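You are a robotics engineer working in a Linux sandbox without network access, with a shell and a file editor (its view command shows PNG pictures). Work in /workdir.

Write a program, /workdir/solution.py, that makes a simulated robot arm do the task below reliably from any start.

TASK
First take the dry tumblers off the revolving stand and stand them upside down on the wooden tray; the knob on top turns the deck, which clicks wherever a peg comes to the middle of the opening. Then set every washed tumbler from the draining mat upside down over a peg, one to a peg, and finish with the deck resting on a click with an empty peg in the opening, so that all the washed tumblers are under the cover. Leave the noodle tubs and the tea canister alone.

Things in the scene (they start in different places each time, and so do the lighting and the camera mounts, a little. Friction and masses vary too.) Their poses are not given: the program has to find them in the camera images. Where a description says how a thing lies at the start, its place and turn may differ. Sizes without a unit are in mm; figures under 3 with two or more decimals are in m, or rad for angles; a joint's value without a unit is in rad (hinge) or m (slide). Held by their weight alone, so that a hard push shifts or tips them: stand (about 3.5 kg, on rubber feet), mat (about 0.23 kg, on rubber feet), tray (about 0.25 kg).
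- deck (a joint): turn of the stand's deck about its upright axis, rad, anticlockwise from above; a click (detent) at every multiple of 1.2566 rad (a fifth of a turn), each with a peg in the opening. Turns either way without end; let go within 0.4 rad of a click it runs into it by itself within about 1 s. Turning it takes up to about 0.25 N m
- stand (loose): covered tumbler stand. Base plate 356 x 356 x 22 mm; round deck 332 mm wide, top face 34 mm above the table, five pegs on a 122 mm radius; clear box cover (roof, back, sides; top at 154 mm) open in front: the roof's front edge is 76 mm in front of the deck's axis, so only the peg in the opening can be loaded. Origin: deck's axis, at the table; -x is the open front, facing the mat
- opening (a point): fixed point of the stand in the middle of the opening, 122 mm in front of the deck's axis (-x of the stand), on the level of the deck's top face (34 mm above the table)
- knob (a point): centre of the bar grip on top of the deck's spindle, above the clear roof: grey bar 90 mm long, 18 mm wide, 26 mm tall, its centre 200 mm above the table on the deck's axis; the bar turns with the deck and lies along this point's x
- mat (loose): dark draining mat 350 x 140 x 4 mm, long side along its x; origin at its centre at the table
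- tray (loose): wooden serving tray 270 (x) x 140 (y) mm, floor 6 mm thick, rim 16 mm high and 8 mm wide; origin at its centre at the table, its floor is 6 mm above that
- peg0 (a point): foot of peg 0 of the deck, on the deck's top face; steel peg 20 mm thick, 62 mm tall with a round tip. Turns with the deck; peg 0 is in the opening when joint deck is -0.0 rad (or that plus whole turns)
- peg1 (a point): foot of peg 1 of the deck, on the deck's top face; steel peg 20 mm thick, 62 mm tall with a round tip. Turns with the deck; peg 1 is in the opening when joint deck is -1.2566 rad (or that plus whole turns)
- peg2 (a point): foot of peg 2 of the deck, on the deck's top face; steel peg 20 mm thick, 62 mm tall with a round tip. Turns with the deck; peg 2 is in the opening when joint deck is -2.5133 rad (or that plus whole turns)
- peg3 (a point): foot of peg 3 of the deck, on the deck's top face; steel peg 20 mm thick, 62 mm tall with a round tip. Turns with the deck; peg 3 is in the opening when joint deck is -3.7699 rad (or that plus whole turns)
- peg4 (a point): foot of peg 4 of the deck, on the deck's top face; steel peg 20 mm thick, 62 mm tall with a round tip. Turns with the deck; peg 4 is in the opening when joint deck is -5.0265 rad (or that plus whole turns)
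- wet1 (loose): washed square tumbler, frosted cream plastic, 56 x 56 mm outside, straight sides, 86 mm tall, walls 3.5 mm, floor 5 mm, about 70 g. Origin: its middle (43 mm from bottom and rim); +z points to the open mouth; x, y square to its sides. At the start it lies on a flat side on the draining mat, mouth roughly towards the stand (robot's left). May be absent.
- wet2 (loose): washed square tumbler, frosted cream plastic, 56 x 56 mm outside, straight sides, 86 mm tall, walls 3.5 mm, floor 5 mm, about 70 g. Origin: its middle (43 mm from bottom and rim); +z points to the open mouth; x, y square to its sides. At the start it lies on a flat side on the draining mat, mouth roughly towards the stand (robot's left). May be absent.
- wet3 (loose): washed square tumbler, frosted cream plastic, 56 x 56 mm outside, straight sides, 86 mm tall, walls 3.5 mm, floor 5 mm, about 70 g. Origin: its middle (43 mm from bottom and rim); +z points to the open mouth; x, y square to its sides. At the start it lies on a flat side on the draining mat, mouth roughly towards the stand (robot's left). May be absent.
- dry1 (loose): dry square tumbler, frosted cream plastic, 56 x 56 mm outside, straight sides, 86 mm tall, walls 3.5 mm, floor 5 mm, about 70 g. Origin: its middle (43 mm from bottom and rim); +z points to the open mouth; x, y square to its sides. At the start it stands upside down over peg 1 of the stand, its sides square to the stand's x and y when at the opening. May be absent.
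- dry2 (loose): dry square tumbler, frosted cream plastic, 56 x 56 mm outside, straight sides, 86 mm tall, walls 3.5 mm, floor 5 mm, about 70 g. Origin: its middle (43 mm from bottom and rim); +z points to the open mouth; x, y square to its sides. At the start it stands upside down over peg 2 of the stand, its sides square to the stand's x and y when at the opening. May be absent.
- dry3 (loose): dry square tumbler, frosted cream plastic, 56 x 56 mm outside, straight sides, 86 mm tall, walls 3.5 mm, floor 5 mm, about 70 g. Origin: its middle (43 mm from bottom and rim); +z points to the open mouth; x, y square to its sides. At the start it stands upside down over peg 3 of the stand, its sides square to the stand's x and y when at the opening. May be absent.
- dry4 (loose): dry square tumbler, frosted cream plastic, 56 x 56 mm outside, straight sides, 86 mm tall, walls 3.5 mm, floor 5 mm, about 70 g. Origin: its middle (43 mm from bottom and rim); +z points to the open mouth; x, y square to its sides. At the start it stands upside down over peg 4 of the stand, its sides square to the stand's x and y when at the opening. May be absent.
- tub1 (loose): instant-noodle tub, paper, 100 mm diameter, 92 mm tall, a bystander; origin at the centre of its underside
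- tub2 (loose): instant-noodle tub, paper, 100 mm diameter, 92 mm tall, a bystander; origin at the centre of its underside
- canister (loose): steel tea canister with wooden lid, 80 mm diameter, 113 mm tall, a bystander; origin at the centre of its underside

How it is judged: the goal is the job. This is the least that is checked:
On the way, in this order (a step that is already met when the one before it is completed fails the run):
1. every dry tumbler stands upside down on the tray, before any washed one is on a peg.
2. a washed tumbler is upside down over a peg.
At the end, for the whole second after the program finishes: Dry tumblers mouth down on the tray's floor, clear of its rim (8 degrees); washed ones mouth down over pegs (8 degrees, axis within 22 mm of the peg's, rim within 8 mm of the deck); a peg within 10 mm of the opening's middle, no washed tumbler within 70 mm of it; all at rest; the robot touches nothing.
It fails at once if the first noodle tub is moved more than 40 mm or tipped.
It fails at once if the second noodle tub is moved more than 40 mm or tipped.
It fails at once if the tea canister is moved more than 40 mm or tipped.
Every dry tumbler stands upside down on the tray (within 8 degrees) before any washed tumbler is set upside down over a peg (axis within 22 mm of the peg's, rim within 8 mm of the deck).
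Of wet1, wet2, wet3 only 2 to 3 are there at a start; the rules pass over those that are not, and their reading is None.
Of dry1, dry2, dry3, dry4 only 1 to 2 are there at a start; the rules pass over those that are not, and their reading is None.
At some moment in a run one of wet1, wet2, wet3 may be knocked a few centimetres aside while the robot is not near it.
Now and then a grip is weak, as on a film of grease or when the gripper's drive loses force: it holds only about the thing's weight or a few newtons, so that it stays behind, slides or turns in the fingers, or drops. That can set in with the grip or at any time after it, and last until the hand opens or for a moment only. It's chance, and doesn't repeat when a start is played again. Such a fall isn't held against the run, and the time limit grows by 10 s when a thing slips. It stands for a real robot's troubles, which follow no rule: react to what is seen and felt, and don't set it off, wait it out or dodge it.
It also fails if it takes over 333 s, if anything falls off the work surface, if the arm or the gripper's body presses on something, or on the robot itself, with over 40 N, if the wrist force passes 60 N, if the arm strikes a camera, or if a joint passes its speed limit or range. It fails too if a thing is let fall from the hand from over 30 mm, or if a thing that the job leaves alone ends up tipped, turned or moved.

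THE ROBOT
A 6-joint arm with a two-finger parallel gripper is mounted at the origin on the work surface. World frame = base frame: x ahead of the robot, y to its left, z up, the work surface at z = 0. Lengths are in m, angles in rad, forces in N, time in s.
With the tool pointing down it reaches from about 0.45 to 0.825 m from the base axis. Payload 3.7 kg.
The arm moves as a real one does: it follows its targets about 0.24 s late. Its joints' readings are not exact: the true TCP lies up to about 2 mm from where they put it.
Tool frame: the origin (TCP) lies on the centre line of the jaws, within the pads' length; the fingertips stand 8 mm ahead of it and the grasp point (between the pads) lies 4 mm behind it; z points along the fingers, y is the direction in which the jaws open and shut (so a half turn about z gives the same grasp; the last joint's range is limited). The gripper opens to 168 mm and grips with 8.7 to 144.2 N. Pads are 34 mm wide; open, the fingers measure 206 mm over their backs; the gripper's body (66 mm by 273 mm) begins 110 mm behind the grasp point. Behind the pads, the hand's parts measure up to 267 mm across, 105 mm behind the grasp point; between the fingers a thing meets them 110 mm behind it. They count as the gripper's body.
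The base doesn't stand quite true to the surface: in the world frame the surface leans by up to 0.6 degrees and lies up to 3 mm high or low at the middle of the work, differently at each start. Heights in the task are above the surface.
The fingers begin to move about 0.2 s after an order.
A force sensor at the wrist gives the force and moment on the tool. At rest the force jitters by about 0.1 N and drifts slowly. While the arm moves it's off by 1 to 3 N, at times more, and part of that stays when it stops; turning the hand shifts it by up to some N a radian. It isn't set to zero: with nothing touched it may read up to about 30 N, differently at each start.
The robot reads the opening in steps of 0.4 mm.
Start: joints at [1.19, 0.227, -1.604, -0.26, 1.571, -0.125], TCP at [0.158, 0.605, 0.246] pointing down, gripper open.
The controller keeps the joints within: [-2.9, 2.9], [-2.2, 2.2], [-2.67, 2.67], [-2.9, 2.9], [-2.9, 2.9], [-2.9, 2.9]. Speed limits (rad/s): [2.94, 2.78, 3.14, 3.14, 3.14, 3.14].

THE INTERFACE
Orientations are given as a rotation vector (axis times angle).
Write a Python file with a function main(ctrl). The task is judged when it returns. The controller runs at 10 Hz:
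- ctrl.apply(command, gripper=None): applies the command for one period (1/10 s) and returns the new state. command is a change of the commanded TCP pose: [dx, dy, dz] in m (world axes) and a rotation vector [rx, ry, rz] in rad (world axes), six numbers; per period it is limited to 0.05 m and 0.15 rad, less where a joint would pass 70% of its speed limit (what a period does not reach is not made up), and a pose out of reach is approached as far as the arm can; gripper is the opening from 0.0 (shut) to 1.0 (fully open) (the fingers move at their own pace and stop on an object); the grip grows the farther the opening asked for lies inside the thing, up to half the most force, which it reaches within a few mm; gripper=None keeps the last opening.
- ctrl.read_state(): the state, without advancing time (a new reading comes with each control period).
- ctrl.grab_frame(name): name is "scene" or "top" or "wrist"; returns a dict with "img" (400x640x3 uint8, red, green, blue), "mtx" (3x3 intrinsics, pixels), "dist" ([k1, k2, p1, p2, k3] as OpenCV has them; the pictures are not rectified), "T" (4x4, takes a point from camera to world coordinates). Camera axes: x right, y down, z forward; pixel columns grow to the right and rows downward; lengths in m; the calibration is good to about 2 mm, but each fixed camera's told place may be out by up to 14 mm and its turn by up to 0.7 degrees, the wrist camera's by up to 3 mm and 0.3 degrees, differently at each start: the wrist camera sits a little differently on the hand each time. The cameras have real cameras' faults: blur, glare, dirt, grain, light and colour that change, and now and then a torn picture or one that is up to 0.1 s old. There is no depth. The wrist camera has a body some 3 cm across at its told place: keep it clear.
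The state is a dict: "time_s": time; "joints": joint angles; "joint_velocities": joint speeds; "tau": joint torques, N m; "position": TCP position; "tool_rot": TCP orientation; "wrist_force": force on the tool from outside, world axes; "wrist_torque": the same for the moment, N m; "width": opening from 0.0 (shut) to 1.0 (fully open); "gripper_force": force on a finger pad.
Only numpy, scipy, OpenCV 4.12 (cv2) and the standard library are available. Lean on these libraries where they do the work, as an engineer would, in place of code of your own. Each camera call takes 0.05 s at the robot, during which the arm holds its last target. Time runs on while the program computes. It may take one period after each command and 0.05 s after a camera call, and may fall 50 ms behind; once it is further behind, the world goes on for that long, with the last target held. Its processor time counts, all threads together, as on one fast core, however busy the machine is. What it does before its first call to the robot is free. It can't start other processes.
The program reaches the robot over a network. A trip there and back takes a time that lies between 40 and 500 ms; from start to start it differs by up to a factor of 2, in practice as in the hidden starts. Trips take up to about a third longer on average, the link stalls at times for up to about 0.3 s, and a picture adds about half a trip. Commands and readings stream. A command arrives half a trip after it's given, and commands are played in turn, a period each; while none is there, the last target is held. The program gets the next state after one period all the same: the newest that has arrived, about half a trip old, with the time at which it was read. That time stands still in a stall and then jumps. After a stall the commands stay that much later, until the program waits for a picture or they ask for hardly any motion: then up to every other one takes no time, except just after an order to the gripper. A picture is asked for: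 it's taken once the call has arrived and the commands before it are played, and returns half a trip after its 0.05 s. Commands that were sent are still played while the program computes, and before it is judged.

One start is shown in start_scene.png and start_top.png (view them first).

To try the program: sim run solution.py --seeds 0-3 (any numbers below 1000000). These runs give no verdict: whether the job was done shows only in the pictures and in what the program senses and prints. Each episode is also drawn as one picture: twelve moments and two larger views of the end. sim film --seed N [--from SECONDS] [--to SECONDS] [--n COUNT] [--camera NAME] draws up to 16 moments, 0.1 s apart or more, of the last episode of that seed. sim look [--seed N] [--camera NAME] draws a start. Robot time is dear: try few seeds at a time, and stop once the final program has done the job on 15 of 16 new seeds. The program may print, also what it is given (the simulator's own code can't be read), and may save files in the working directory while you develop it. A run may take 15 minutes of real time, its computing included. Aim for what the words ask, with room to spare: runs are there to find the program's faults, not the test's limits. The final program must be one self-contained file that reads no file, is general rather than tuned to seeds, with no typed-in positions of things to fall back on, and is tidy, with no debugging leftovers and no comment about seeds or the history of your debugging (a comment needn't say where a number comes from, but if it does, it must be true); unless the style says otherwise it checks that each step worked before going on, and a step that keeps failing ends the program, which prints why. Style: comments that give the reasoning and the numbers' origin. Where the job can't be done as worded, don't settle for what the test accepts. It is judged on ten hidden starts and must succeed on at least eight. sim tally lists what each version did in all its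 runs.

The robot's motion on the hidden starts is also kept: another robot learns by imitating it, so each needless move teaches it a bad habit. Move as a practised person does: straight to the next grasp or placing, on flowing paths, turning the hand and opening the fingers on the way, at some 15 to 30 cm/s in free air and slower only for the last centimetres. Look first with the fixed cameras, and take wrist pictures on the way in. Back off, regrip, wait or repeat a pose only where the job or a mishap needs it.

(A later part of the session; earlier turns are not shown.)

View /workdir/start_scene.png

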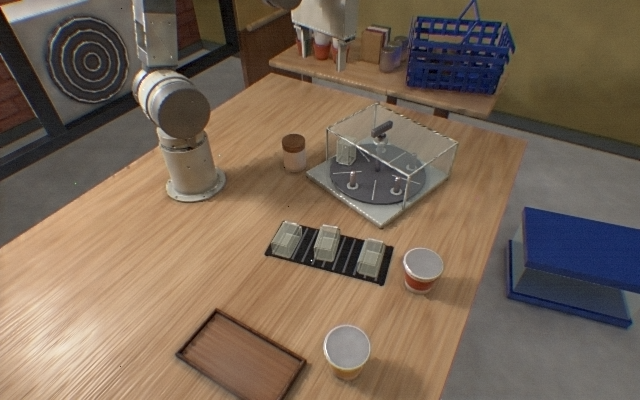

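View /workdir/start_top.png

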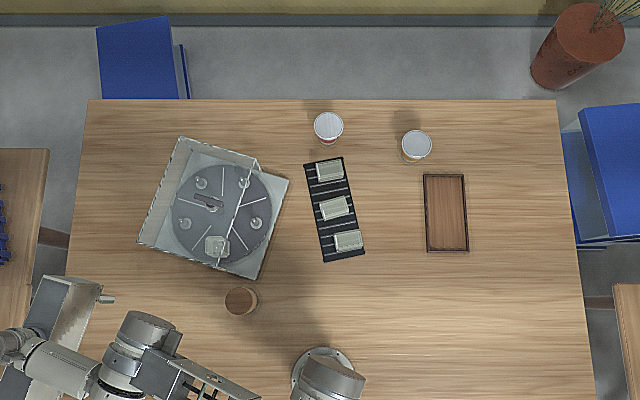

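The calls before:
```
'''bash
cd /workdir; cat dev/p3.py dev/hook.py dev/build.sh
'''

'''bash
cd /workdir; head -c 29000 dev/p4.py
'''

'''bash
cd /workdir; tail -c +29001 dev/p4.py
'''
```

```text


# ---------------------------------------------------------------- the arm

# Link lengths fitted to logged joint readings and TCP poses.  Joints 2 to 4 are parallel,
# joint 5 turns about the wrist link, and joint 6 about the tool's axis.
SHOULDER, UPPER_ARM, FOREARM, WRIST_LINK, TOOL_LENGTH, SIDE_OFFSET = 0.3096, 0.3346, 0.3257, 0.2302, 0.3054, 0.078
JOINT_LIMITS = np.array([2.9, 2.2, 2.67, 2.9, 2.9, 2.9])
PERIOD, FULL_OPENING, GRASP_POINT = 0.1, 0.168, -0.004
# The controller drops whatever exceeds 1.5 rad/s of tool turn or 70 % of a joint's speed
# limit (1.95 rad/s at least), so stay well below both.
TURN_SPEED, JOINT_SPEED = 1.35, 1.6
FAST, NEAR, SLOW = 0.28, 0.13, 0.04     # m/s: free air, beside things, the last centimetre

Posture = namedtuple("Posture", "joints link elbow joint4 wrist")
Waypoint = namedtuple("Waypoint", "pose speed opening", defaults=(FAST, None))


def posture(T):
    """Inverse kinematics (elbow up, as at the start) of one tool pose or a stack of them."""
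    position, x_axis, z_axis = T[..., :3, 3], T[..., :3, 0], T[..., :3, 2]
    wrist = position - TOOL_LENGTH * z_axis
    radius = np.maximum(np.hypot(wrist[..., 0], wrist[..., 1]), SIDE_OFFSET)
    q1 = np.arctan2(wrist[..., 1], wrist[..., 0]) - np.arcsin(SIDE_OFFSET / radius)
    ahead = np.stack([np.cos(q1), np.sin(q1), np.zeros_like(q1)], -1)
    pitch = np.arctan2(-z_axis[..., 2], (z_axis * ahead).sum(-1))
    link = np.sin(pitch)[..., None] * ahead + np.cos(pitch)[..., None] * Z
    joint4 = wrist - WRIST_LINK * link
    out, up = (joint4 * ahead).sum(-1), joint4[..., 2] - SHOULDER
    q3 = -np.arccos(np.clip((out ** 2 + up ** 2 - UPPER_ARM ** 2 - FOREARM ** 2) / (2 * UPPER_ARM * FOREARM), -1, 1))
    q2 = np.arctan2(out, up) - np.arctan2(-FOREARM * np.sin(q3), UPPER_ARM + FOREARM * np.cos(q3))
    q5 = np.arccos(np.clip(-(z_axis * np.cross(Z, ahead)).sum(-1), -1, 1))
    q6 = np.arctan2((np.cross(link, x_axis) * z_axis).sum(-1), (link * x_axis).sum(-1))
    elbow = SHOULDER * Z + UPPER_ARM * (np.sin(q2)[..., None] * ahead + np.cos(q2)[..., None] * Z)
    return Posture(np.stack([q1, q2, q3, pitch - q2 + q3, q5, q6], -1), link, elbow, joint4, wrist)


def reachable(T):
    """Within the joints' range, clear of the singular postures and of the robot's own column."""
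    arm = posture(T)
    q = arm.joints
    return ((np.abs(q) < JOINT_LIMITS - 0.08).all(-1) & (q[..., 2] < -0.3) & (np.sin(q[..., 4]) > 0.35)
            & (norm(arm.joint4[..., :2], axis=-1) > 0.175))


def to_coordinates(T):
    """Position, tool axis and joint 6: blending these never takes joint 6 past its range."""
    return np.r_[T[:3, 3], T[:3, 2], posture(T).joints[5]]


def from_coordinates(u):
    T = np.tile(np.eye(4), (len(u), 1, 1))
    T[:, :3, 3], T[:, :3, 2] = u[:, :3], unit(u[:, 3:6])
    T[:, :3, 0] = Rotation.from_rotvec(T[:, :3, 2] * u[:, 6:]).apply(posture(T).link)
    T[:, :3, 1] = np.cross(T[:, :3, 2], T[:, :3, 0])
    return T


def rounded_path(poses, n=8):
    """Coordinates along the legs through poses, corners rounded, and the leg each lies on.

    A corner takes at most 25 mm of the first and the last leg, which lead out of and
    into tight places, and half of any other leg.
    """
    u = np.array([to_coordinates(T) for T in poses])
    lengths = norm(np.diff(u[:, :3], axis=0), axis=1) + 1e-9
    share = np.full(len(lengths), 0.5)
    share[[0, -1]] = np.minimum(0.5, 0.025 / lengths[[0, -1]])
    s = np.linspace(0, 1, n + 1)[1:, None]
    path, legs = [u[:1]], [0]
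    for i in range(len(lengths)):
        last = i == len(lengths) - 1
        leave = u[i + 1] + (0 if last else share[i]) * (u[i] - u[i + 1])
        path.append(path[-1][-1] + s * (leave - path[-1][-1]))
        legs += [i] * n
        if not last:
            enter = u[i + 1] + share[i + 1] * (u[i + 2] - u[i + 1])
            path.append((1 - s) ** 2 * leave + 2 * s * (1 - s) * u[i + 1] + s ** 2 * enter)
            legs += [i] * (n // 2) + [i + 1] * (n // 2)
    return np.concatenate(path), np.array(legs)


class Interrupted(Exception):
    """A move was broken off."""


class Bumped(Interrupted):
    """The wrist felt more force than the move allows."""


class GripLost(Interrupted):
    """The fingers have closed on nothing."""


class GripWeak(Interrupted):
    """The fingers still touch the thing but have lost their force."""


class Arm:
    """Streams smooth moves and watches force and grip while it does."""

    def __init__(self, ctrl):
        self.ctrl = ctrl
        self.state = ctrl.read_state()
        self.target = self.tool
        self.asked_opening = self.opening
        self.held_width, self.firm, self.slack_readings, self.gripped_at = None, False, 0, None
        self.camera_mount = None
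        self.tare()

    @property
    def tool(self):
        return pose(self.state["position"], self.state["tool_rot"])

    @property
    def opening(self):
        return self.state["width"] * FULL_OPENING

    @property
    def force(self):
        return self.state["wrist_force"] - self.free_force

    def tare(self):
        """The force sensor has an offset; call this whenever the hand is slow and free."""
        self.free_force = np.array(self.state["wrist_force"])

    def step(self, T=None, opening=None):
        T = self.target if T is None else T
        turn = Rotation.from_matrix(T[:3, :3] @ self.target[:3, :3].T).as_rotvec()
        self.asked_opening = self.asked_opening if opening is None else opening
        self.state = self.ctrl.apply(np.r_[T[:3, 3] - self.target[:3, 3], turn],
                                     None if opening is None else min(opening / FULL_OPENING, 1.0))
        self.target = T

    def watch(self, force_limit):
        if norm(self.force) > force_limit:
            # The target runs ahead of the arm; taking it back to the touch takes the load off.
            ends = np.array([to_coordinates(T) for T in (self.target, self.tool)])
            distance, turn = apart(self.target, self.tool)
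            for T in from_coordinates(np.linspace(*ends, 2 + int(max(distance / 0.03, turn / 0.12)))[1:]):
                self.step(T)
            raise Bumped
        if self.held_width:
            self.slack_readings = self.slack_readings + 1 if self.state["gripper_force"] < 0.5 else 0
            if self.opening < self.held_width - 0.005 or self.slack_readings >= 3:
                self.held_width = None
                raise GripLost
            # A firm grip reads 72 N.  If it fails while the thing is still just over its place,
            # the thing can go back; later there is nowhere better to take it than its goal.
            if self.firm and self.state["gripper_force"] < 30:
                self.firm = False
                if apart(self.tool, self.gripped_at)[0] < 0.04:
                    raise GripWeak

    def move(self, waypoints, force_limit=20.0):
        """Run through the waypoints without stopping; each gives its leg's speed and opening.

        Returns the widest opening read on the way.
        """
        u, legs = rounded_path([self.target] + [w.pose for w in waypoints])
        T = from_coordinates(u)
        turns = Rotation.from_matrix(T[1:, :3, :3] @ np.swapaxes(T[:-1, :3, :3], 1, 2)).magnitude()
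        durations = np.max([norm(np.diff(u[:, :3], axis=0), axis=1)
                            / np.array([w.speed for w in waypoints])[legs[1:]], turns / TURN_SPEED,
                            np.abs(np.diff(posture(T).joints, axis=0)).max(1) / JOINT_SPEED], 0)
        clock = np.r_[0, np.cumsum(durations + 1e-6)]
        # Averaging the progress over 0.4 s rounds off every change of speed, start and stop too.
        distance = np.r_[0, np.cumsum(norm(np.diff(u[:, :3], axis=0), axis=1) + 0.1 * turns + 1e-9)]
        times = np.arange(PERIOD, clock[-1] + 0.5, PERIOD)[:, None] - np.linspace(0, 0.4, 9)
        progress = np.interp(times, clock, distance).mean(1)
        targets = from_coordinates(np.column_stack([np.interp(progress, distance, c) for c in u.T]))
        widest = 0.0
        for target, leg in zip(targets, np.interp(progress, distance, legs).astype(int)):
            opening = waypoints[leg].opening
            self.step(target, None if opening == self.asked_opening else opening)
            self.watch(force_limit)
            widest = max(widest, self.opening)
        return widest

    def set_opening(self, opening):
        """Move the fingers and wait until they get there or stop on something."""
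        self.held_width, self.firm = None, False
        closing = opening < self.opening
        self.step(opening=opening)
        for _ in range(25):
            before = self.opening
            self.step()
            stopped = closing and before - self.opening < 0.001 and self.state["gripper_force"] > 1
            if stopped or abs(self.opening - opening) < (0.001 if closing else 0.006):
                break

    def grip(self, width):
        """Close firmly on a thing of the given width; whether it is there."""
        self.set_opening(width - 0.012)     # deep enough for a loss to show in the opening
        if abs(self.opening - width) < 0.004:
            self.held_width, self.firm, self.slack_readings, self.gripped_at = width, True, 0, self.target
        return self.firm

    def ease_grip(self):
        """Go towards a grip of 13 N, so that a thing that lands early slides instead of loading the wrist.

        The grip grows by about 40 N for each millimetre asked for inside the thing (measured).
        The opening is read too coarsely to hit the force at once, so call this twice.
        """
        force, self.firm = self.state["gripper_force"], False
        if self.asked_opening < self.opening - 0.003:
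            if force > 30:
                self.step(opening=self.opening - 0.0003)
        elif force > 17:
            self.step(opening=self.asked_opening + min((force - 13) / 45e3, 0.0005))

    def picture(self, name):
        """A view in which the robot itself is masked."""
        view = View(name, self.ctrl.grab_frame(name))
        self.state = self.ctrl.read_state()
        cube = grid(*[(-1, 1)] * 3)
        if name == "wrist":
            if self.camera_mount is None:       # the first picture is taken at rest
                self.camera_mount = inv(self.tool) @ view.told
            tool = view.tool = view.told @ inv(self.camera_mount)
            view.unrest = apart(tool, self.target)[0]
            view.free[int(view.project(transform(tool, np.array([(0.033, 0, -0.116)])))[0, 1]):] = 0
        else:
            tool, arm = self.tool, posture(self.tool)
            view.hide(transform(tool, cube * (0.040, 0.145, 0.055) - 0.16 * Z))
            chain = [0 * Z, SHOULDER * Z, arm.elbow, arm.joint4, arm.wrist, tool[:3, 3] - 0.2 * tool[:3, 2]]
            for a, b, radius in zip(chain, chain[1:], (0.09, 0.08, 0.08, 0.05, 0.04)):
                view.hide(np.concatenate([a + radius * cube, b + radius * cube]))
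        # A held tumbler stands out in front of the fingers, so they hide nothing of it.
        for side in () if self.held_width else (1, -1):
            view.hide(transform(tool, cube * (0.017, 0.011, 0.061) + (0, side * (self.opening / 2 + 0.010), -0.052)))
        return view


# ---------------------------------------------------------------- keeping clear of things

def solid(T, half, radius=0.0):
    """A box about pose T whose upright sides are grown by radius (a cylinder, if it is thin)."""
    return inv(T), np.array(half), radius


def upright(T, radius, height):
    return solid(T @ pose(height / 2 * Z), (0, 0, height / 2), radius)


def spheres(xs, ys, zs, radius):
    return grid(xs, ys, zs, [radius])


# The hand as spheres in the tool frame.  The wrist camera's place is the one it reports;
# the radii of the wrist and of joint 4 are generous estimates from pictures.
HAND_BODY = np.concatenate([
    spheres((-0.022, 0.022), steps(0.125, 0.025), [-0.120], 0.012),
    spheres([0], steps(0.105, 0.035), (-0.147, -0.185), 0.036),
    spheres([0.087], [-0.019], [-0.211], 0.025),
    spheres([0], [0], (-0.24, -TOOL_LENGTH), 0.05)])
JOINT4_RADIUS = 0.085
TUMBLER_SPHERES = spheres((-0.021, 0.021), (-0.021, 0.021), np.linspace(-0.036, 0.036, 5), 0.009)


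def hand_spheres(opening, load=None):
    """Spheres of the hand and, given its pose in the tool frame, of a tumbler in it."""
    side = opening / 2 + 0.0095
    parts = [HAND_BODY, spheres((-0.009, 0.009), (-side, side), np.arange(0, -0.11, -0.018), 0.0095)]
    if load is not None:
        parts.append(np.column_stack([transform(load, TUMBLER_SPHERES[:, :3]), TUMBLER_SPHERES[:, 3]]))
    return np.concatenate(parts)


def clearance(poses, hand, solids):
    """Least distance of hand and joint 4 from the solids at each pose; -1 if out of reach."""
    centres = np.concatenate([transform(poses, hand[:, :3]), posture(poses).joint4[:, None]], 1)
    points = centres.reshape(-1, 3).T.astype(np.float32)
    least = np.full(points.shape[1], np.inf, np.float32)
    for to_solid, half, radius in solids:
        to_solid = to_solid.astype(np.float32)
        beyond = np.maximum(np.abs(to_solid[:3, :3] @ points + to_solid[:3, 3:]) - np.float32(half)[:, None], 0)
        sideways = np.maximum(np.sqrt(beyond[0] ** 2 + beyond[1] ** 2) - np.float32(radius), 0)
        least = np.minimum(least, sideways ** 2 + beyond[2] ** 2)
    gaps = np.sqrt(least).reshape(len(poses), -1) - np.r_[hand[:, 3], JOINT4_RADIUS]
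    return np.where(reachable(poses), gaps.min(1), -1.0)


def route(start, goal, hand, solids):
    """Two via poses for the lowest way that keeps 25 mm (or what its ends have) from everything."""
    a, b = to_coordinates(start), to_coordinates(goal)
    wanted = min(0.025, clearance(np.array([start, goal]), hand, solids).min() - 0.003)
    best = (-np.inf, None)
    # The tumbler travels low, so that it has less far to fall.  As a last resort the hand goes
    # by way of pointing down at middle reach, which is well within every joint's range.
    for by_middle, rise, shares in itertools.product((False, True), (0, 0.03, 0.06, 0.10, 0.15, 0.22),
                                                     ((0.25, 0.75), (0.0, 1.0))):
        vias = a + np.array(shares)[:, None] * (b - a)
        vias[:, 2] = np.maximum(vias[:, 2], (max(a[2], b[2]) if rise or not shares[0] else 0) + rise)
        vias[:, 3:] = a[3:] + np.array([[0.25], [0.8]]) * (b[3:] - a[3:])
        if by_middle:
            vias[:, :2], vias[:, 3:6] = unit(vias[:, :2]) * np.clip(norm(vias[:, :2], axis=1), 0.55, 0.7)[:, None], -Z
        vias = list(from_coordinates(vias))
        gap = clearance(from_coordinates(rounded_path([start, *vias, goal], 4)[0]), hand, solids).min()
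        if gap >= wanted:
            return vias
        best = max(best, (gap, vias), key=lambda option: option[0])
    if best[0] < min(0.0, wanted) - 0.005:
        raise Failure("there is no free way to the next pose")
    return best[1]


_main=main
def main(ctrl):
    import pickle,time,traceback,builtins
    LOG=[];VS=[];J={};OUT=[]
    class C:
        def read_state(s): return ctrl.read_state()
        def apply(s,c,g=None):
            st=ctrl.apply(c,g);LOG.append((J['j'].arm.target,st,g));return st
        def grab_frame(s,n):
            f=ctrl.grab_frame(n);j=J['j'];L=j.layout
            VS.append(dict(name=n,frame=f,state=ctrl.read_state(),target=j.arm.target,x=None if L is None else L.x.copy(),cov=None if L is None else L.covariance.copy(),angle=None if L is None else L.deck_angle,tumblers=[(t.washed,t.pose) for t in j.tumblers],note=J.get('note')));return f
    oi=Job.__init__
    def init(s,c): J['j']=s;oi(s,c)
    Job.__init__=init
    ol=Job.load_in_hand
    def lih(s,v,load): VS[-1]['load']=load;return ol(s,v,load)
    Job.load_in_hand=lih
    os_=Job.say
    def say(s,t): OUT.append((s.arm.state['time_s'],t));os_(s,t)
    Job.say=say
    tag='%d'%(time.time_ns()//1000%10**10)
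    try: _main(C())
    except Exception: print(traceback.format_exc())
    finally:
        j=J['j'];pickle.dump(dict(log=LOG,views=VS,out=OUT,x=j.layout.x,by=j.bystanders),open('data/run_%s.pkl'%tag,'wb'));print('tag',tag)
cd /workdir; cat dev/p1.py dev/p2.py dev/p3.py dev/p4.py > dev/core.py; cat dev/core.py dev/hook.py > dev/run.py
```

```text


# ---------------------------------------------------------------- planning a transfer

KNOB_OPENING, KNOB_HOLD = 0.046, 0.0225     # to come down over the 18 mm bar, and to turn it
APPROACH, RETREAT = 0.085, 0.065        # along the fingers, to and from a tumbler
OVER_PEG, OVER_FLOOR = PEG_HEIGHT + 0.022, 0.055        # straight up and down with a tumbler
STEEPEST_SLANT = np.radians(63)     # beyond this the gripper's body comes down to the tubs' height

Grasp = namedtuple("Grasp", "load width opening")       # load: the tumbler in the tool frame
Plan = namedtuple("Plan", "cost grasp goal")


def grasps(T):
    """Tool poses and widths for taking a tumbler at pose T with level jaws.

    The pads go to its balance point, where its weight has no lever to turn it in a weak grip.
    A grip over the two ends is only for one that has something close beside it.
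    """
    for axis, half in enumerate(TUMBLER_HALF):
        jaw = T[:3, axis]
        if abs(jaw[2]) > 0.71:
            continue
        endways = axis == 2
        centre = T[:3, 3] + (0 if endways else BALANCE_POINT) * T[:3, 2]
        down = unit(jaw * jaw[2] - Z)
        for slant, y in itertools.product([0.0] if endways else np.radians(steps(60, 7.5)), (jaw, -jaw)):
            z = np.cos(slant) * down + np.sin(slant) * np.cross(jaw, down)
            tool = np.eye(4)
            tool[:3] = np.column_stack([np.cross(y, z), y, z, centre - GRASP_POINT * z])
            yield tool, 2 * half


def pose_costs(tools, way_in, hand, solids):
    """Cost of working at each tool pose, reached by an offset; infinite where it cannot be done."""
    costs = np.full(len(tools), np.inf)
    slant = np.arccos(np.clip(-tools[:, 2, 2], -1, 1))
    usable = (slant < STEEPEST_SLANT) & reachable(tools)
    if usable.any():
        before = tools.copy()
        before[:, :3, 3] += way_in
        gap = np.minimum(clearance(tools[usable], hand, solids), clearance(before[usable], hand, solids))
        costs[usable] = np.where(gap > 0.001, 1.5 * slant[usable] ** 2 + 60 * np.maximum(0.012 - gap, 0), np.inf)
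    return costs


def joint6(T):
    return posture(T).joints[..., 5]


def best_goal(grasp, start, goals, height, solids):
    """The cheapest of the goal poses for a tumbler held as given, coming from tool pose start."""
    tools = goals @ inv(grasp.load)
    costs = (pose_costs(tools, height * Z, hand_spheres(grasp.opening), solids)
             + 0.15 * np.abs(joint6(tools) - joint6(start)) + norm(tools[:, :3, 3] - start[:3, 3], axis=1))
    return Plan(costs.min(), grasp, goals[costs.argmin()])


def best_plan(T, start, goals, height, solids):
    """The cheapest way to take a tumbler from pose T to one of the goals."""
    tools, widths = map(np.array, zip(*grasps(T)))
    best = Plan(np.inf, None, None)
    # Play between the open pads and the tumbler, how far up the pads take it, and the extra
    # cost: a narrow opening fits beside a neighbour, a high grip clears the stand's plate.
    for play, rise, extra in ((0.030, 0, 0), (0.008, 0, 0.5), (0.020, 0.016, 1.0), (0.008, 0.016, 1.5)):
        for width in np.unique(widths):
            options = shifted(tools[widths == width], rise * Z)
            costs = (pose_costs(options, -APPROACH * options[:, :3, 2], hand_spheres(width + play), solids)
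                     + 0.15 * np.abs(joint6(options) - joint6(start)) + extra + 20 * (width - widths.min())
                     + np.maximum(-options[:, 2, 0], 0))        # the camera sees best from above
            for i in np.argsort(costs):
                if costs[i] < best.cost:
                    plan = best_goal(Grasp(inv(options[i]) @ T, width, width + play), options[i], goals, height, solids)
                    if plan.cost + costs[i] < best.cost:
                        best = plan._replace(cost=plan.cost + costs[i])
        if best.cost < 3.2 + extra:     # about what a free transfer costs; no need to try further
            break
    return best


# ---------------------------------------------------------------- the job

class Tumbler:
    """A tumbler's pose is kept in the frame of what it rests on or near, and follows that."""

    def __init__(self, layout, washed, T):
        self.layout, self.washed = layout, washed
        self.strayed = False        # it has been dropped or pushed, so its pose is less certain
        self.mouth_evidence = np.inf        # for the mouth being where the pose has it
        self.put(T)

    def put(self, T):
        point = T[:3, 3]
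        self.frame = ("deck" if norm(self.layout.local("deck", point)[:2]) < DECK_RADIUS else
                      "tray" if inside(*self.layout.local("tray", point)[:2], TRAY_HALF) else "mat")
        self.local = inv(self.layout.pose(self.frame)) @ T

    def weigh_mouth(self, view):
        """Add what a view says of which end is open, and turn the pose round if it was wrong."""
        self.mouth_evidence += mouth_evidence(view, self.pose)
        if self.mouth_evidence < 0:
            self.local, self.mouth_evidence = self.local @ END_FOR_END, -self.mouth_evidence

    def found_at(self, T):
        """Take on a pose whose two ends have not been told apart."""
        distance, along = apart(T, self.pose)[0], T[:3, 2] @ self.pose[:3, 2]
        self.put(T if along > 0 else T @ END_FOR_END)
        self.strayed = True
        # One that has only slid is most likely still the same way round.
        if abs(along) < 0.6 or distance > 0.12:
            self.mouth_evidence = 0.0
        elif distance > 0.02:
            self.mouth_evidence = min(self.mouth_evidence, 0.2)
        if self.peg is not None:        # only its mouth can have gone over a peg
            self.local, self.mouth_evidence = self.local if self.mouth_down else self.local @ END_FOR_END, np.inf

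    @property
    def pose(self):
        return self.layout.pose(self.frame) @ self.local

    @property
    def mouth_down(self):
        return self.local[2, 2] < -0.98

    @property
    def peg(self):
        """The peg that it stands over, if any."""
        for peg in range(5):
            if (self.frame == "deck" and abs(self.local[2, 2]) > 0.98
                    and apart(self.local, peg_foot(peg) @ UPSIDE_DOWN)[0] < 0.020):
                return peg
        return None

    @property
    def done(self):
        if self.washed:
            return self.peg is not None
        corners = transform(self.local, TUMBLER.edges.points)
        return (self.frame == "tray" and self.mouth_down
                and inside(corners[:, 0], corners[:, 1], TRAY_HALF - TRAY_RIM - 0.004).all())


class Astray(Exception):
    """A tumbler is not where it was believed to be."""


class Job:
    # Scores of a tumbler's fit.  True ones are near 0.8, and down to 0.5 in glare; an
    # outline laid over an empty place stays below 0.5.
    SURE, LIKELY, POSSIBLE = 0.70, 0.58, 0.45

    def __init__(self, ctrl):
        self.arm = Arm(ctrl)
        self.layout = None
        self.tumblers, self.bystanders = [], []
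        self.cream_on_pegs = np.zeros((5, 2))       # weighted sum of the evidence, sum of the weights
        self.way_out = []       # the first leg of the next move, away from what was just let go
        self.stand_measured = False

    def say(self, text):
        print(f"{self.arm.state['time_s']:5.1f} s  {text}")

    # -- looking

    def survey(self):
        """Find everything with the fixed cameras before the arm moves."""
        for _ in range(4):
            top, scene, wrist = map(self.arm.picture, ("top", "scene", "wrist"))
            layout = self.layout = Layout()
            layout.calibrate_wrist(wrist)
            if not layout.find(top, scene):
                continue
            self.cream_on_pegs, self.tumblers = np.zeros((5, 2)), []
            for view in (top, scene):
                layout.mark_cream(view)
                self.count_dry(view)
            self.bystanders = [(inv(layout.pose("mat")) @ T, *size) for T, *size in layout.find_bystanders(top)]
            self.find_washed([top, scene])
            if sum(t.washed for t in self.tumblers) >= 2:
                return
        raise Failure("the fixed cameras do not show the stand, the tray and the washed tumblers on their mat")

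    def count_dry(self, view):
        """Add a view's evidence of which pegs bear dry tumblers; one or two of pegs 1 to 4 do."""
        poses = [self.layout.pose("deck") @ peg_foot(peg) @ UPSIDE_DOWN for peg in range(5)]
        for peg in range(1, 5):
            # Only where the deck is the background does cream stand out reliably.
            points = transform(poses[peg], CORE_POINTS)
            usable = (view.at(view.surface, points) == Layout.DECK_SURFACE) & (view.at(view.free, points) > 0)
            if usable.any():
                weight = usable.mean() * (0.5 if view.name == "scene" else 1.0)     # it looks through two panes
                self.cream_on_pegs[peg] += weight * np.array([np.median(view.at(view.cream, points)[usable]), 1])
        cream = self.cream_on_pegs[:, 0] / np.maximum(self.cream_on_pegs[:, 1], 0.01)
        self.say(f"DBG pegs {view.name} {np.round(cream, 2)} {np.round(self.cream_on_pegs[:, 1], 1)}")
        first, second = np.argsort(-cream)[:2]
        pegs = [first, second] if cream[second] > 0.5 * min(cream[first], 0.9) else [first]
        self.tumblers = [t for t in self.tumblers if t.washed] + [Tumbler(self.layout, False, poses[p]) for p in pegs]

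    def find_washed(self, views):
        """The washed tumblers lie on the mat with their mouths towards the stand."""
        mat = self.layout.pose("mat")
        towards_stand = np.copysign(np.pi / 2, self.layout.local("mat", self.layout.pose("stand")[:3, 3])[1])
        spots = grid(steps(0.15, 0.01), steps(0.03, 0.01))
        poses = [mat @ flat_pose(x, y, towards_stand, MAT_TOP) @ LYING for x, y in spots]
        cream = np.array([views[0].at(views[0].cream, transform(T, CORE_POINTS)).mean() for T in poses])
        for _ in range(3):
            T, fit = fit_tumbler(views, poses[cream.argmax()], 0.024, 0.3)
            if cream.max() > 0.6 and fit > self.SURE:
                self.tumblers.append(Tumbler(self.layout, True, T))
            cream[np.abs(spots[:, 0] - self.layout.local("mat", T[:3, 3])[0]) < 2 * TUMBLER_HALF[0]] = 0

    def look(self, names, settle=3):
        """Take a wrist picture, update the named things from it, and zero the force."""
        for _ in range(settle):
            self.arm.step()
        for _ in range(2):      # a picture may be torn
            view = self.arm.picture("wrist")
            found, missed = self.layout.sight(view, names, 0.009 if self.stand_measured else 0.036)
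            if found or not missed:
                break
        self.arm.tare()
        self.layout.mark_cream(view)
        return view, found

    def confirm(self, view, tumbler):
        """Whether a tumbler that has just been let go stands between the fingers as it should."""
        T, fit = fit_tumbler([view], tumbler.pose, 0.009, 0.1)
        self.say(f"DBG confirm {fit:.2f} {np.round(apart(T, tumbler.pose), 3)}")
        return fit > self.POSSIBLE

    def account_for(self, views, wanted, near=None, reach=0.14):
        """Bring the poses of the loose tumblers in view up to date; the score of the wanted one.

        Those that are not where they were are hunted for, the wanted one around `near`.
        """
        fits = {}
        for tumbler in self.tumblers:
            seeing = [view for view in views if view.share_seen(transform(tumbler.pose, CORE_POINTS)) > 0.7]
            if seeing and (tumbler is wanted or not (tumbler.done or tumbler.peg is not None)):
                fits[tumbler] = fit_tumbler(seeing, tumbler.pose, 0.012, 0.2)
                self.say(f"DBG fit {tumbler is wanted} {fits[tumbler][1]:.2f} {np.round(apart(fits[tumbler][0], tumbler.pose), 3)}")
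        fits.setdefault(wanted, (wanted.pose, 0.0))
        missing = [t for t, (_, fit) in fits.items() if fit < (self.SURE if t is wanted else self.LIKELY)]
        for tumbler in fits.keys() - set(missing):
            tumbler.put(fits[tumbler][0])
        if not missing:
            return fits[wanted][1]
        taken, found = [t.pose for t in self.tumblers if t not in missing], []
        for tumbler in sorted(missing, key=lambda t: t is wanted):
            centre = near if tumbler is wanted and near is not None else tumbler.pose[:3, 3]
            found.append(self.hunt(views, centre, reach, taken))
            if found[-1][1] > self.LIKELY:
                taken.append(found[-1][0])
        # One that was at rest is the one found nearest to its old pose; a dropped one is what is left.
        moves = [[(0.1 if t is wanted and near is not None else 1.0)
                  * (apart(t.pose, T)[0] + 0.05 * norm(np.cross(t.pose[:3, 2], T[:3, 2])) + (fit < self.LIKELY))
                  for T, fit in found] for t in missing]
        for i, j in zip(*linear_sum_assignment(moves)):
            tumbler = missing[i]
            self.say(f"DBG hunt {tumbler is wanted} {found[j][1]:.2f} {np.round(found[j][0][:3, 3], 3)} {np.round(found[j][0][:3, 2], 2)}")
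            if found[j][1] > max(self.LIKELY, fits[tumbler][1] + 0.03):
                tumbler.found_at(found[j][0])
                fits[tumbler] = found[j]
            elif fits[tumbler][1] > self.LIKELY:
                tumbler.put(fits[tumbler][0])
        return fits[wanted][1]

    def hunt(self, views, near, reach, taken):
        """The likeliest pose and score of a tumbler within reach of a point, other than at the taken poses."""
        layout = self.layout
        masks = [view.free.copy() for view in views]
        for view, T in itertools.product(views, taken):
            view.hide(transform(T, 1.08 * TUMBLER.edges.points))
        spots = grid(steps(reach, 0.012), steps(reach, 0.012), [0.0]) + near
        distances = norm(spots - near, axis=1)
        spots[:, 2] -= layout.height_above_floor(spots)
        # However it rests, a tumbler fills the 36 mm cube that is 30 mm above its spot.
        cube = grid(*[steps(0.018, 0.018)] * 3) + 0.030 * Z
        cube = Edges(cube + near, np.tile(Z, (len(cube), 1)), np.full(len(cube), CREAM))
        total, seen = np.sum([view.evidence(cube, spots - near) for view in views], 0)
        cream = total / (seen + 20) - 0.3 * distances
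        cream[(distances > reach) | (np.abs(norm(spots, axis=1) - 0.6) > 0.32) | (spots[:, 0] < AREA_X[0])] = -np.inf
        for T, radius in [(T, 0.045) for T in taken] + [(T, r + 0.025) for T, r, _ in self.bystander_poses()]:
            cream[norm((spots - T[:3, 3])[:, :2], axis=1) < radius] = -np.inf
        candidates = []
        for _ in range(3):
            spot = spots[cream.argmax()]
            cream[norm(spots - spot, axis=1) < 0.05] = -np.inf
            for rest, period in ((LYING, np.pi), (UPSIDE_DOWN, np.pi / 2)):
                candidates.append(search(views, resting_tumbler, layout.floor(spot) @ rest, 0.028, 0.004,
                                         np.arange(0, period, 0.16)))
            if max(fit for _, fit in candidates) > self.SURE:
                break
        best = (candidates[0][0], 0.0)
        for T, _ in sorted(candidates, key=lambda candidate: -candidate[1])[:2]:
            T, fit = self.settle(views, T)
            if fit > best[1] and all(apart(T, other)[0] > 0.045 for other in taken):
                best = (T, fit)
            if best[1] > self.SURE + 0.05:
                break
        for view, mask in zip(views, masks):
            view.free = mask
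        return best

    def settle(self, views, T):
        """Refine a tumbler's pose, letting it lean where it lies across an edge; pose and score."""
        def resting(T):
            return shifted(T, -self.layout.height_above_floor(transform(T, TUMBLER.edges.points)).min() * Z)

        level = shifted(T, (np.abs(T[2, :3]) @ TUMBLER_HALF - self.layout.height_above_floor(T[:3, 3])) * Z)
        level, fit = fit_tumbler(views, level, 0.012, 0.1)
        floors = self.layout.height_above_floor(transform(level, TUMBLER.edges.points) * (1, 1, 0))
        if fit > self.SURE and np.ptp(floors) < MAT_TOP + 0.002:
            return level, fit
        a, b = T[:3, :3].T[np.argsort(np.abs(T[2, :3]))[:2]]
        leaning, _ = max((search(views, resting_tumbler, resting(nudged(level, np.r_[0, 0, 0, u * a + v * b])),
                                 0.016, 0.004, steps(0.15, 0.15)) for u, v in grid(*[steps(0.4, 0.2)] * 2)),
                         key=lambda result: result[1])
        leaning = refine(views, TUMBLER.silhouette, refine(views, TUMBLER.silhouette, leaning, IN_SPACE), IN_SPACE)
        leaning_fit = score(views, resting_tumbler, leaning)
        return (leaning, leaning_fit) if leaning_fit > fit + 0.04 else (level, fit)

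    def load_in_hand(self, view, load):
        """The held tumbler's pose in the tool frame if it has clearly slipped, else None."""
        view.clear_contrast = 2 * CLEAR_CONTRAST        # its edges are near and strong
        hand = self.layout.hand(view)
        freedoms = in_plane(hand[:3, [2, 0, 1]].T)      # flat pads leave it only these three
        _, fit = search([view], held_tumbler, hand @ load, 0.003, 0.001, steps(0.04, 0.04), freedoms)
        T, _ = search([view], held_tumbler, hand @ load, 0.039, 0.003, steps(0.8, 0.1), freedoms)
        T = refine([view], held_tumbler, T, freedoms)
        distance, turn = apart(T, hand @ load)
        # Without a slip, the best fit gained at most 0.04 in recorded pictures.
        gain = score([view], held_tumbler, T) - fit
        self.say(f"DBG hand {fit:.2f} {gain:.2f} {distance:.3f} {turn:.2f}")
        return inv(hand) @ T if gain > 0.05 + 0.1 * turn and distance + 0.04 * turn > 0.007 else None

    # -- moving

    def bystander_poses(self):
        return [(self.layout.pose("mat") @ T, radius, height) for T, radius, height in self.bystanders]

    def solids(self, without=None):
        """Everything that the hand must keep clear of."""
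        layout = self.layout
        stand, deck, tray = layout.pose("stand"), layout.pose("deck"), layout.pose("tray")
        cover = stand @ pose(((PLATE_HALF[0] + ROOF_FRONT) / 2, 0, 0))
        depth = (PLATE_HALF[0] - ROOF_FRONT) / 2
        return [solid(layout.pose("table") @ pose(-Z), (2, 2, 1)),
                solid(layout.pose("mat"), (*MAT_HALF, MAT_TOP)), solid(tray, (*TRAY_HALF, TRAY_TOP)),
                solid(stand, (*PLATE_HALF, PLATE_TOP)), upright(deck, DECK_RADIUS, DECK_TOP),
                solid(cover @ pose((ROOF_TOP - 0.003) * Z), (depth, PLATE_HALF[1], 0.003)),
                *(solid(cover @ pose(y * Y), (depth, 0.003, ROOF_TOP)) for y in (-FRAME_HALF, FRAME_HALF)),
                solid(deck @ pose(KNOB_HEIGHT * Z), KNOB_HALF), upright(deck, KNOB_HALF[1], KNOB_HEIGHT),
                upright(deck @ peg_foot(self.peg_in_opening), PEG_RADIUS, PEG_HEIGHT),
                *(upright(T, radius + 0.005, height) for T, radius, height in self.bystander_poses()),
                *(solid(t.pose, TUMBLER_HALF) for t in self.tumblers if t is not without)]

    def travel(self, goal, opening=None, carrying=None, load=None, then=()):
        """Leave the last place and go to goal in one sweep, setting the fingers on the way."""
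        way_out, self.way_out = self.way_out, []
        start = way_out[-1].pose if way_out else self.arm.target
        hand = hand_spheres(max(self.arm.opening, opening or 0), load)
        vias = route(start, goal, hand, self.solids(without=carrying))
        self.arm.move([*way_out, *(Waypoint(T, FAST, opening) for T in (*vias, goal)), *then])

    def leave(self, distance):
        """Begin the next move by drawing the fingers straight back."""
        self.way_out = [Waypoint(self.arm.target @ pose(-distance * Z), 1.5 * NEAR)]

    # -- the deck

    @property
    def peg_in_opening(self):
        return round(-self.layout.deck_angle / CLICK) % 5

    def knob_turn(self, pegs, last):
        """The grip on the knob and the turn that bring one of the pegs to the opening soonest."""
        options = []
        # What follows a turn is a grasp with the camera on the stand's side of the hand.
        following = joint6(self.layout.pose("stand") @ flat_pose(-PEG_CIRCLE, 0, 0) @ POINTING_DOWN)
        for peg, side in itertools.product(pegs, (0, np.pi)):
            turn = wrap(-peg * CLICK - self.layout.deck_angle)
            # 5 mm above the bar's middle the fingertips stay clear of the hub beneath it.
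            grip = self.layout.pose("deck") @ flat_pose(0, 0, side, KNOB_HEIGHT + GRASP_POINT + 0.005) @ POINTING_DOWN
            start, end = joint6(grip), joint6(grip) - turn
            if max(abs(start), abs(end)) < JOINT_LIMITS[5] - 0.09:
                cost = 2 * abs(turn) + abs(start - joint6(self.arm.target)) + (0 if last else abs(following - end))
                options.append((cost, grip, turn))
        if not options:     # neither grip has the range for all of it, so go a click at a time
            return self.knob_turn([self.peg_in_opening + 1, self.peg_in_opening - 1], last)
        return min(options, key=lambda option: option[0])[1:]

    def read_deck(self, view):
        """Measure the deck's angle: the markings give it to a fifth of a turn, the bar the rest."""
        def at(angle):
            return self.layout.pose("stand") @ flat_pose(0, 0, angle)

        angle = max(steps(CLICK / 2, 0.025), key=lambda a: score([view], lambda *_: DECK_EDGES, at(a)))
        angle = angle if abs(angle) > 0.06 else 0.0
        self.layout.deck_angle = max(angle + CLICK * np.arange(5),
                                     key=lambda a: search([view], KNOB.silhouette, at(a), 0.002, 0.001)[1])

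    def turn_deck(self, wanted, last=False):
        """Bring one of the pegs that wanted() lists to the opening."""
        arm, layout = self.arm, self.layout
        for _ in range(5):
            if self.peg_in_opening in wanted() and abs(wrap(layout.deck_angle, CLICK)) < 0.01:
                return
            grip, turn = self.knob_turn(wanted(), last)
            try:
                if self.stand_measured:
                    self.travel(shifted(grip, 0.055 * Z), KNOB_OPENING, then=[Waypoint(grip, NEAR)])
                else:
                    self.travel(shifted(grip, 0.075 * Z), KNOB_OPENING)
                    self.measure_stand()
                    grip, turn = self.knob_turn(wanted(), last)
                    self.travel(shifted(grip, 0.055 * Z), then=[Waypoint(grip, NEAR)])
                # A tight grip fights the spindle wherever the two axes differ (2 mm gave over
                # 30 N).  So the pads take the bar with a little play, like a spanner, and the
                # click takes up the 0.15 rad of backlash.
                arm.set_opening(KNOB_HOLD)
                widest = arm.move([Waypoint(grip @ flat_pose(0, 0, -turn))], 35.0)
                turned = widest < KNOB_HOLD + 0.004     # else the bar has prised the fingers open
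            except Interrupted:
                turned = False
            arm.set_opening(KNOB_OPENING)
            layout.loosen("stand", 0.001)       # it may have crept
            self.leave(0.055)
            if turned:
                layout.deck_angle += turn
                self.say(f"turned peg {self.peg_in_opening} to the opening")
            else:
                self.say("the knob did not turn as planned; looking at the deck")
                self.travel(shifted(grip, 0.075 * Z))
                self.read_deck(self.look([], settle=8)[0])
                self.look(["stand"], settle=0)
        raise Failure("the deck cannot be turned to the wanted peg")

    def measure_stand(self):
        view, seen = self.look(["stand"])
        if not seen:
            raise Failure("the wrist camera does not find the stand where the fixed cameras put it")
        self.stand_measured = True
        self.count_dry(view)

    def empty_pegs(self):
        return [peg for peg in range(5) if all(t.peg != peg for t in self.tumblers)]

    # -- the tumblers

    def goal_stages(self, tumbler, halfway):
        """Sets of goal poses, each with the height to come down from, best first.

        After the tumbler's proper place come halfway stations for one that lies awkwardly.
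        """
        layout = self.layout
        if tumbler.washed:
            places = [layout.pose("deck") @ peg_foot(self.peg_in_opening)]
        else:       # 120 mm apart, which leaves room for the open fingers between two tumblers
            places = [layout.pose("tray") @ pose((x, 0, TRAY_FLOOR)) for x in (-0.06, 0.06)]
        places = [T for T in places if self.room_at(T, tumbler) > 0.045 or tumbler.washed]
        # Square to the stand or tray if the arm can do that, otherwise a little askew.
        for skews in ([0], [-0.2, 0.2], [-0.4, 0.4, -0.6, 0.6]) if places and not halfway else ():
            yield (np.array([T @ flat_pose(0, 0, skew) @ turn @ UPSIDE_DOWN
                             for T in places for skew in skews for turn in QUARTER_TURNS]),
                   OVER_PEG if tumbler.washed else OVER_FLOOR)
        spots = [layout.floor(point) for point in grid(np.arange(0.46, 0.72, 0.04), steps(0.36, 0.04), [0.0])]
        spots = [T for T in spots if self.room_at(T, tumbler) > 0.065]
        spots = sorted(spots, key=lambda T: apart(T, tumbler.pose)[0] - min(self.room_at(T, tumbler), 0.12))[:5]
        to_stand = np.arctan2(*layout.pose("stand")[1::-1, 0])
        for rest, yaws in ((LYING, [0]), (UPSIDE_DOWN, [0]), (LYING, steps(np.pi, np.pi / 4))):
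            if spots:
                yield np.array([T @ flat_pose(0, 0, to_stand + yaw) @ rest @ turn
                                for T in spots for yaw in yaws for turn in QUARTER_TURNS]), OVER_FLOOR

    def room_at(self, T, tumbler):
        """Level distance from a spot to the other things, the tray's rim included."""
        def to_edge(name, half):
            return (np.abs(self.layout.local(name, T[:3, 3])[:2]) - half).max()

        return min(to_edge("stand", PLATE_HALF), abs(to_edge("tray", TRAY_HALF)),
                   *(norm((at - T)[:2, 3]) - radius for at, radius, _ in self.bystander_poses()),
                   *(norm((t.pose - T)[:2, 3]) - TUMBLER_HALF[2] for t in self.tumblers if t is not tumbler))

    def plan(self, tumbler, grasp=None, halfway=False):
        """The best plan of the first stage that has one, and its height; with the given grasp, if held."""
        solids = self.solids(without=tumbler)
        for stage, (goals, height) in enumerate(self.goal_stages(tumbler, halfway)):
            if grasp:
                plan = best_goal(grasp, self.arm.target, goals, height, solids)
            else:
                plan = best_plan(tumbler.pose, self.arm.target, goals, height, solids)
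            if np.isfinite(plan.cost):
                return plan._replace(cost=plan.cost + 10 * stage), height
        return Plan(np.inf, None, None), 0.0

    def pick(self, tumbler):
        """Go to a tumbler, look, and grip it; the plan and its height, or None to think again."""
        arm = self.arm
        plan, height = self.plan(tumbler)
        if plan.grasp is None:
            raise Failure("a tumbler lies where the hand cannot take it")
        hover = tumbler.pose @ inv(plan.grasp.load) @ pose(-APPROACH * Z)
        self.travel(hover, plan.grasp.opening)
        view, _ = self.look(["stand", "mat"])
        if tumbler.peg is not None:     # the peg keeps it in place, even if glare hides it
            T, fit = fit_tumbler([view], tumbler.pose, 0.012, 0.7 if tumbler.strayed else 0.1)
            self.say(f"DBG onpeg {fit:.2f} {np.round(apart(T, tumbler.pose), 3)}")
            if fit > self.POSSIBLE:
                tumbler.put(T)
        elif self.account_for([view], tumbler) > self.LIKELY:
            tumbler.weigh_mouth(view)
        else:
            raise Astray
        plan, height = self.plan(tumbler)
        if plan.grasp is None:
            return None
        tool = tumbler.pose @ inv(plan.grasp.load)
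        shift, turn = apart(tool @ pose(-APPROACH * Z), hover)
        if shift > 0.05 or turn > 0.6:      # too far to go without planning the way and a new look
            return None
        # Any correction is made before the fingertips come alongside the tumbler.
        lined_up = tool @ pose(-(APPROACH if shift > 0.012 else 0.055) * Z)
        tight = tumbler.strayed or plan.grasp.opening < plan.grasp.width + 0.02
        arm.move([Waypoint(lined_up, NEAR, plan.grasp.opening), Waypoint(tool, 1.5 * SLOW if tight else NEAR)], 10.0)
        if arm.grip(plan.grasp.width):
            return plan, height
        if tumbler.peg is None or tumbler.strayed or arm.opening > plan.grasp.width:
            raise Astray
        self.say("there is no tumbler on this peg after all")
        self.tumblers.remove(tumbler)
        self.leave(APPROACH)
        return None
```

```text
    def grip_again(self, tumbler, grasp):
        """Lower a weakly held tumbler back to where it was taken and take a fresh grip."""
        arm = self.arm
        self.say("the grip is weak; gripping again")
        if apart(arm.target, arm.gripped_at)[0] > 0.001:
            with suppress(Bumped):
                arm.move([Waypoint(arm.gripped_at, 2 * SLOW)], 8.0)
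        arm.set_opening(grasp.opening)
        if not (apart(arm.target, arm.gripped_at)[0] < 0.005 and self.confirm(self.look([], settle=0)[0], tumbler)
                and arm.grip(grasp.width)):
            raise Astray

    def carry(self, tumbler, grasp, hover, lift):
        """Take the held tumbler to a hover pose, first lifting it straight up."""
        arm = self.arm
        for _ in range(5):
            self.way_out = [Waypoint(shifted(arm.target, lift * Z), 1.5 * NEAR)] if lift else []
            try:
                return self.travel(hover, carrying=tumbler, load=grasp.load)
            except GripWeak:
                self.grip_again(tumbler, grasp)
            except Bumped:
                self.say("the carried tumbler met something; lifting it higher")
                lift, arm.firm = 0.04, False
        raise Failure("a tumbler cannot be carried to its place")

    def place(self, tumbler, plan, height):
        """Carry the held tumbler to its goal, set it down and let go."""
        arm, grasp = self.arm, plan.grasp
        hover = shifted(plan.goal @ inv(grasp.load), height * Z)
        self.carry(tumbler, grasp, hover, OVER_FLOOR if tumbler.peg is None else OVER_PEG)
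        trusted, blocked = arm.firm and not tumbler.strayed, 0
        for _ in range(5):
            arm.ease_grip()
            view, _ = self.look(["stand", "tray"])
            arm.ease_grip()
            arm.watch(np.inf)
            slipped = self.load_in_hand(view, grasp.load)
            if slipped is not None:
                self.say("the tumbler has slipped in the fingers; allowing for that")
                grasp, trusted = grasp._replace(load=slipped), False
            # If no slip explains why it would not go on, it is set down and looked at afresh.
            plan, height = self.plan(tumbler, grasp, halfway=blocked > (slipped is not None))
            if not np.isfinite(plan.cost):
                raise Failure("the held tumbler cannot be set down anywhere")
            tool = plan.goal @ inv(grasp.load)
            shift, turn = apart(shifted(tool, height * Z), hover)
            hover = shifted(tool, height * Z)
            if shift > 0.012 or turn > 0.1:
                self.carry(tumbler, grasp, hover, 0.0)
                if shift > 0.06:
                    continue
            speed = NEAR if trusted else 1.5 * SLOW
            # After a slip its height in the hand is uncertain, so go on down until it is felt to land.
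            with suppress(Bumped):
                arm.move([Waypoint(shifted(hover, -0.012 * Z), speed), Waypoint(shifted(tool, 0.012 * Z), speed),
                          Waypoint(tool if trusted else shifted(tool, -0.004 * Z), SLOW)], 7.0)
            # A stop this far up the peg means that the tumbler sits on the peg's tip.
            if height < OVER_PEG or apart(arm.target, tool)[0] < 0.6 * PEG_HEIGHT:
                break
            self.say("the tumbler does not go over the peg")
            trusted, blocked = False, blocked + 1
            arm.move([Waypoint(hover, NEAR)], np.inf)
        else:
            raise Failure("a tumbler cannot be set down in its place")
        self.say(f"DBG down {np.round(arm.force, 1)} {arm.state['gripper_force']:.0f} {apart(arm.target, tool)[0]:.3f}")
        arm.set_opening(grasp.opening)
        tumbler.put(plan.goal)
        if blocked and not tumbler.done and tumbler.strayed:
            tumbler.mouth_evidence = -0.05      # most likely it was the floor that met the peg
        if not self.confirm(self.look([], settle=0)[0], tumbler):
            raise Astray
        self.leave(RETREAT)

    def transfer(self, tumbler):
        """One attempt at taking a tumbler to its place, or to a halfway station."""
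        try:
            picked = self.pick(tumbler)
            if picked:
                self.place(tumbler, *picked)
        except (Interrupted, Astray) as mishap:
            self.say({Bumped: "the hand met something", GripLost: "the tumbler slipped out of the fingers"}
                     .get(type(mishap), "the tumbler is not where it should be") + "; looking for it")
            self.recover(tumbler, dropped=isinstance(mishap, GripLost))

    # -- after a mishap

    def recover(self, tumbler, dropped):
        """Find a tumbler that has gone astray, and any others that it has knocked."""
        arm = self.arm
        near = (arm.tool if dropped else tumbler.pose)[:3, 3]
        arm.set_opening(max(arm.opening, 2 * TUMBLER_HALF[0] + 0.030))
        tumbler.strayed = True
        if self.layout.height_above_floor(arm.target[:3, 3]) < 0.07:        # the fingers would hide it
            arm.move([Waypoint(arm.target @ pose(-0.06 * Z), NEAR)], np.inf)
        for attempt in range(5):
            views = [self.look(Layout.THINGS)[0], arm.picture("scene"), arm.picture("top")]
            for view in views[1:]:
                view.camera = self.layout.camera(view)
                self.layout.mark_cream(view)
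            fit = self.account_for(views, tumbler, near, 0.25 + 0.12 * attempt)
            if fit > self.LIKELY:
                near = tumbler.pose[:3, 3]
                tumbler.weigh_mouth(views[0])
                self.say(f"DBG mouth {tumbler.mouth_evidence:.2f} {np.round(tumbler.pose[:3, 2], 2)}")
                if (fit > self.SURE and tumbler.mouth_evidence > 0.07) or attempt >= 2:
                    return
            with suppress(Bumped):
                self.travel(self.vantage(near, attempt))
        raise Failure("a tumbler that went astray cannot be found")

    def vantage(self, point, attempt):
        """A pose from which the wrist camera looks down on a point, from a new side each attempt."""
        point = self.layout.floor(point)[:3, 3]
        options = np.array([flat_pose(*point[:2], yaw, height) @ pose((-back, 0, 0)) @ POINTING_DOWN
                            for yaw, height, back in grid(steps(np.pi, np.pi / 6), (0.16, 0.20, 0.26), (0.05, 0.11, 0.17))])
        gaps = clearance(options, hand_spheres(self.arm.opening), self.solids())
        turns = np.abs(joint6(options) - joint6(self.arm.target))
        offsets = norm(options[:, :3, 3] - point, axis=1)
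        costs = np.where(gaps > 0.025, 0.1 * np.abs(turns - (1.5 if attempt else 0)) + 3 * offsets, np.inf)
        if np.isinf(costs.min()):
            raise Failure("a tumbler has gone out of the arm's reach")
        return options[costs.argmin()]

    # -- the whole

    def run(self):
        self.survey()
        self.say(f"{sum(t.washed for t in self.tumblers)} washed tumblers on the mat")
        for washed in (False, True):
            for _ in range(20):
                if all(t.done for t in self.tumblers if t.washed == washed):
                    break
                if washed:
                    self.turn_deck(self.empty_pegs)
                elif all(t.peg is not None for t in self.tumblers if not t.washed and not t.done):
                    self.turn_deck(lambda: [t.peg for t in self.tumblers if not t.washed and not t.done])
                todo = [t for t in self.tumblers
                        if t.washed == washed and not t.done and t.peg in (None, self.peg_in_opening)]
                tumbler = min(todo, key=lambda t: self.plan(t)[0].cost) if len(todo) > 1 else todo[0]
                self.transfer(tumbler)
                if tumbler.done:
                    self.say("a washed tumbler is over its peg" if washed else "a dry tumbler is on the tray")
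            else:
                raise Failure("a tumbler could not be put in its place")
        self.turn_deck(self.empty_pegs, last=True)
        self.arm.move(self.way_out)
        view, _ = self.look(["stand"])
        a = self.layout.deck_angle
        self.read_deck(view)
        self.say(f"DBG deck {wrap(a - self.layout.deck_angle):.2f}")


def main(ctrl):
    job = Job(ctrl)
    try:
        job.run()
    except Failure as failure:
        job.say(f"giving up: {failure}")
    else:
        job.say("finished")
```

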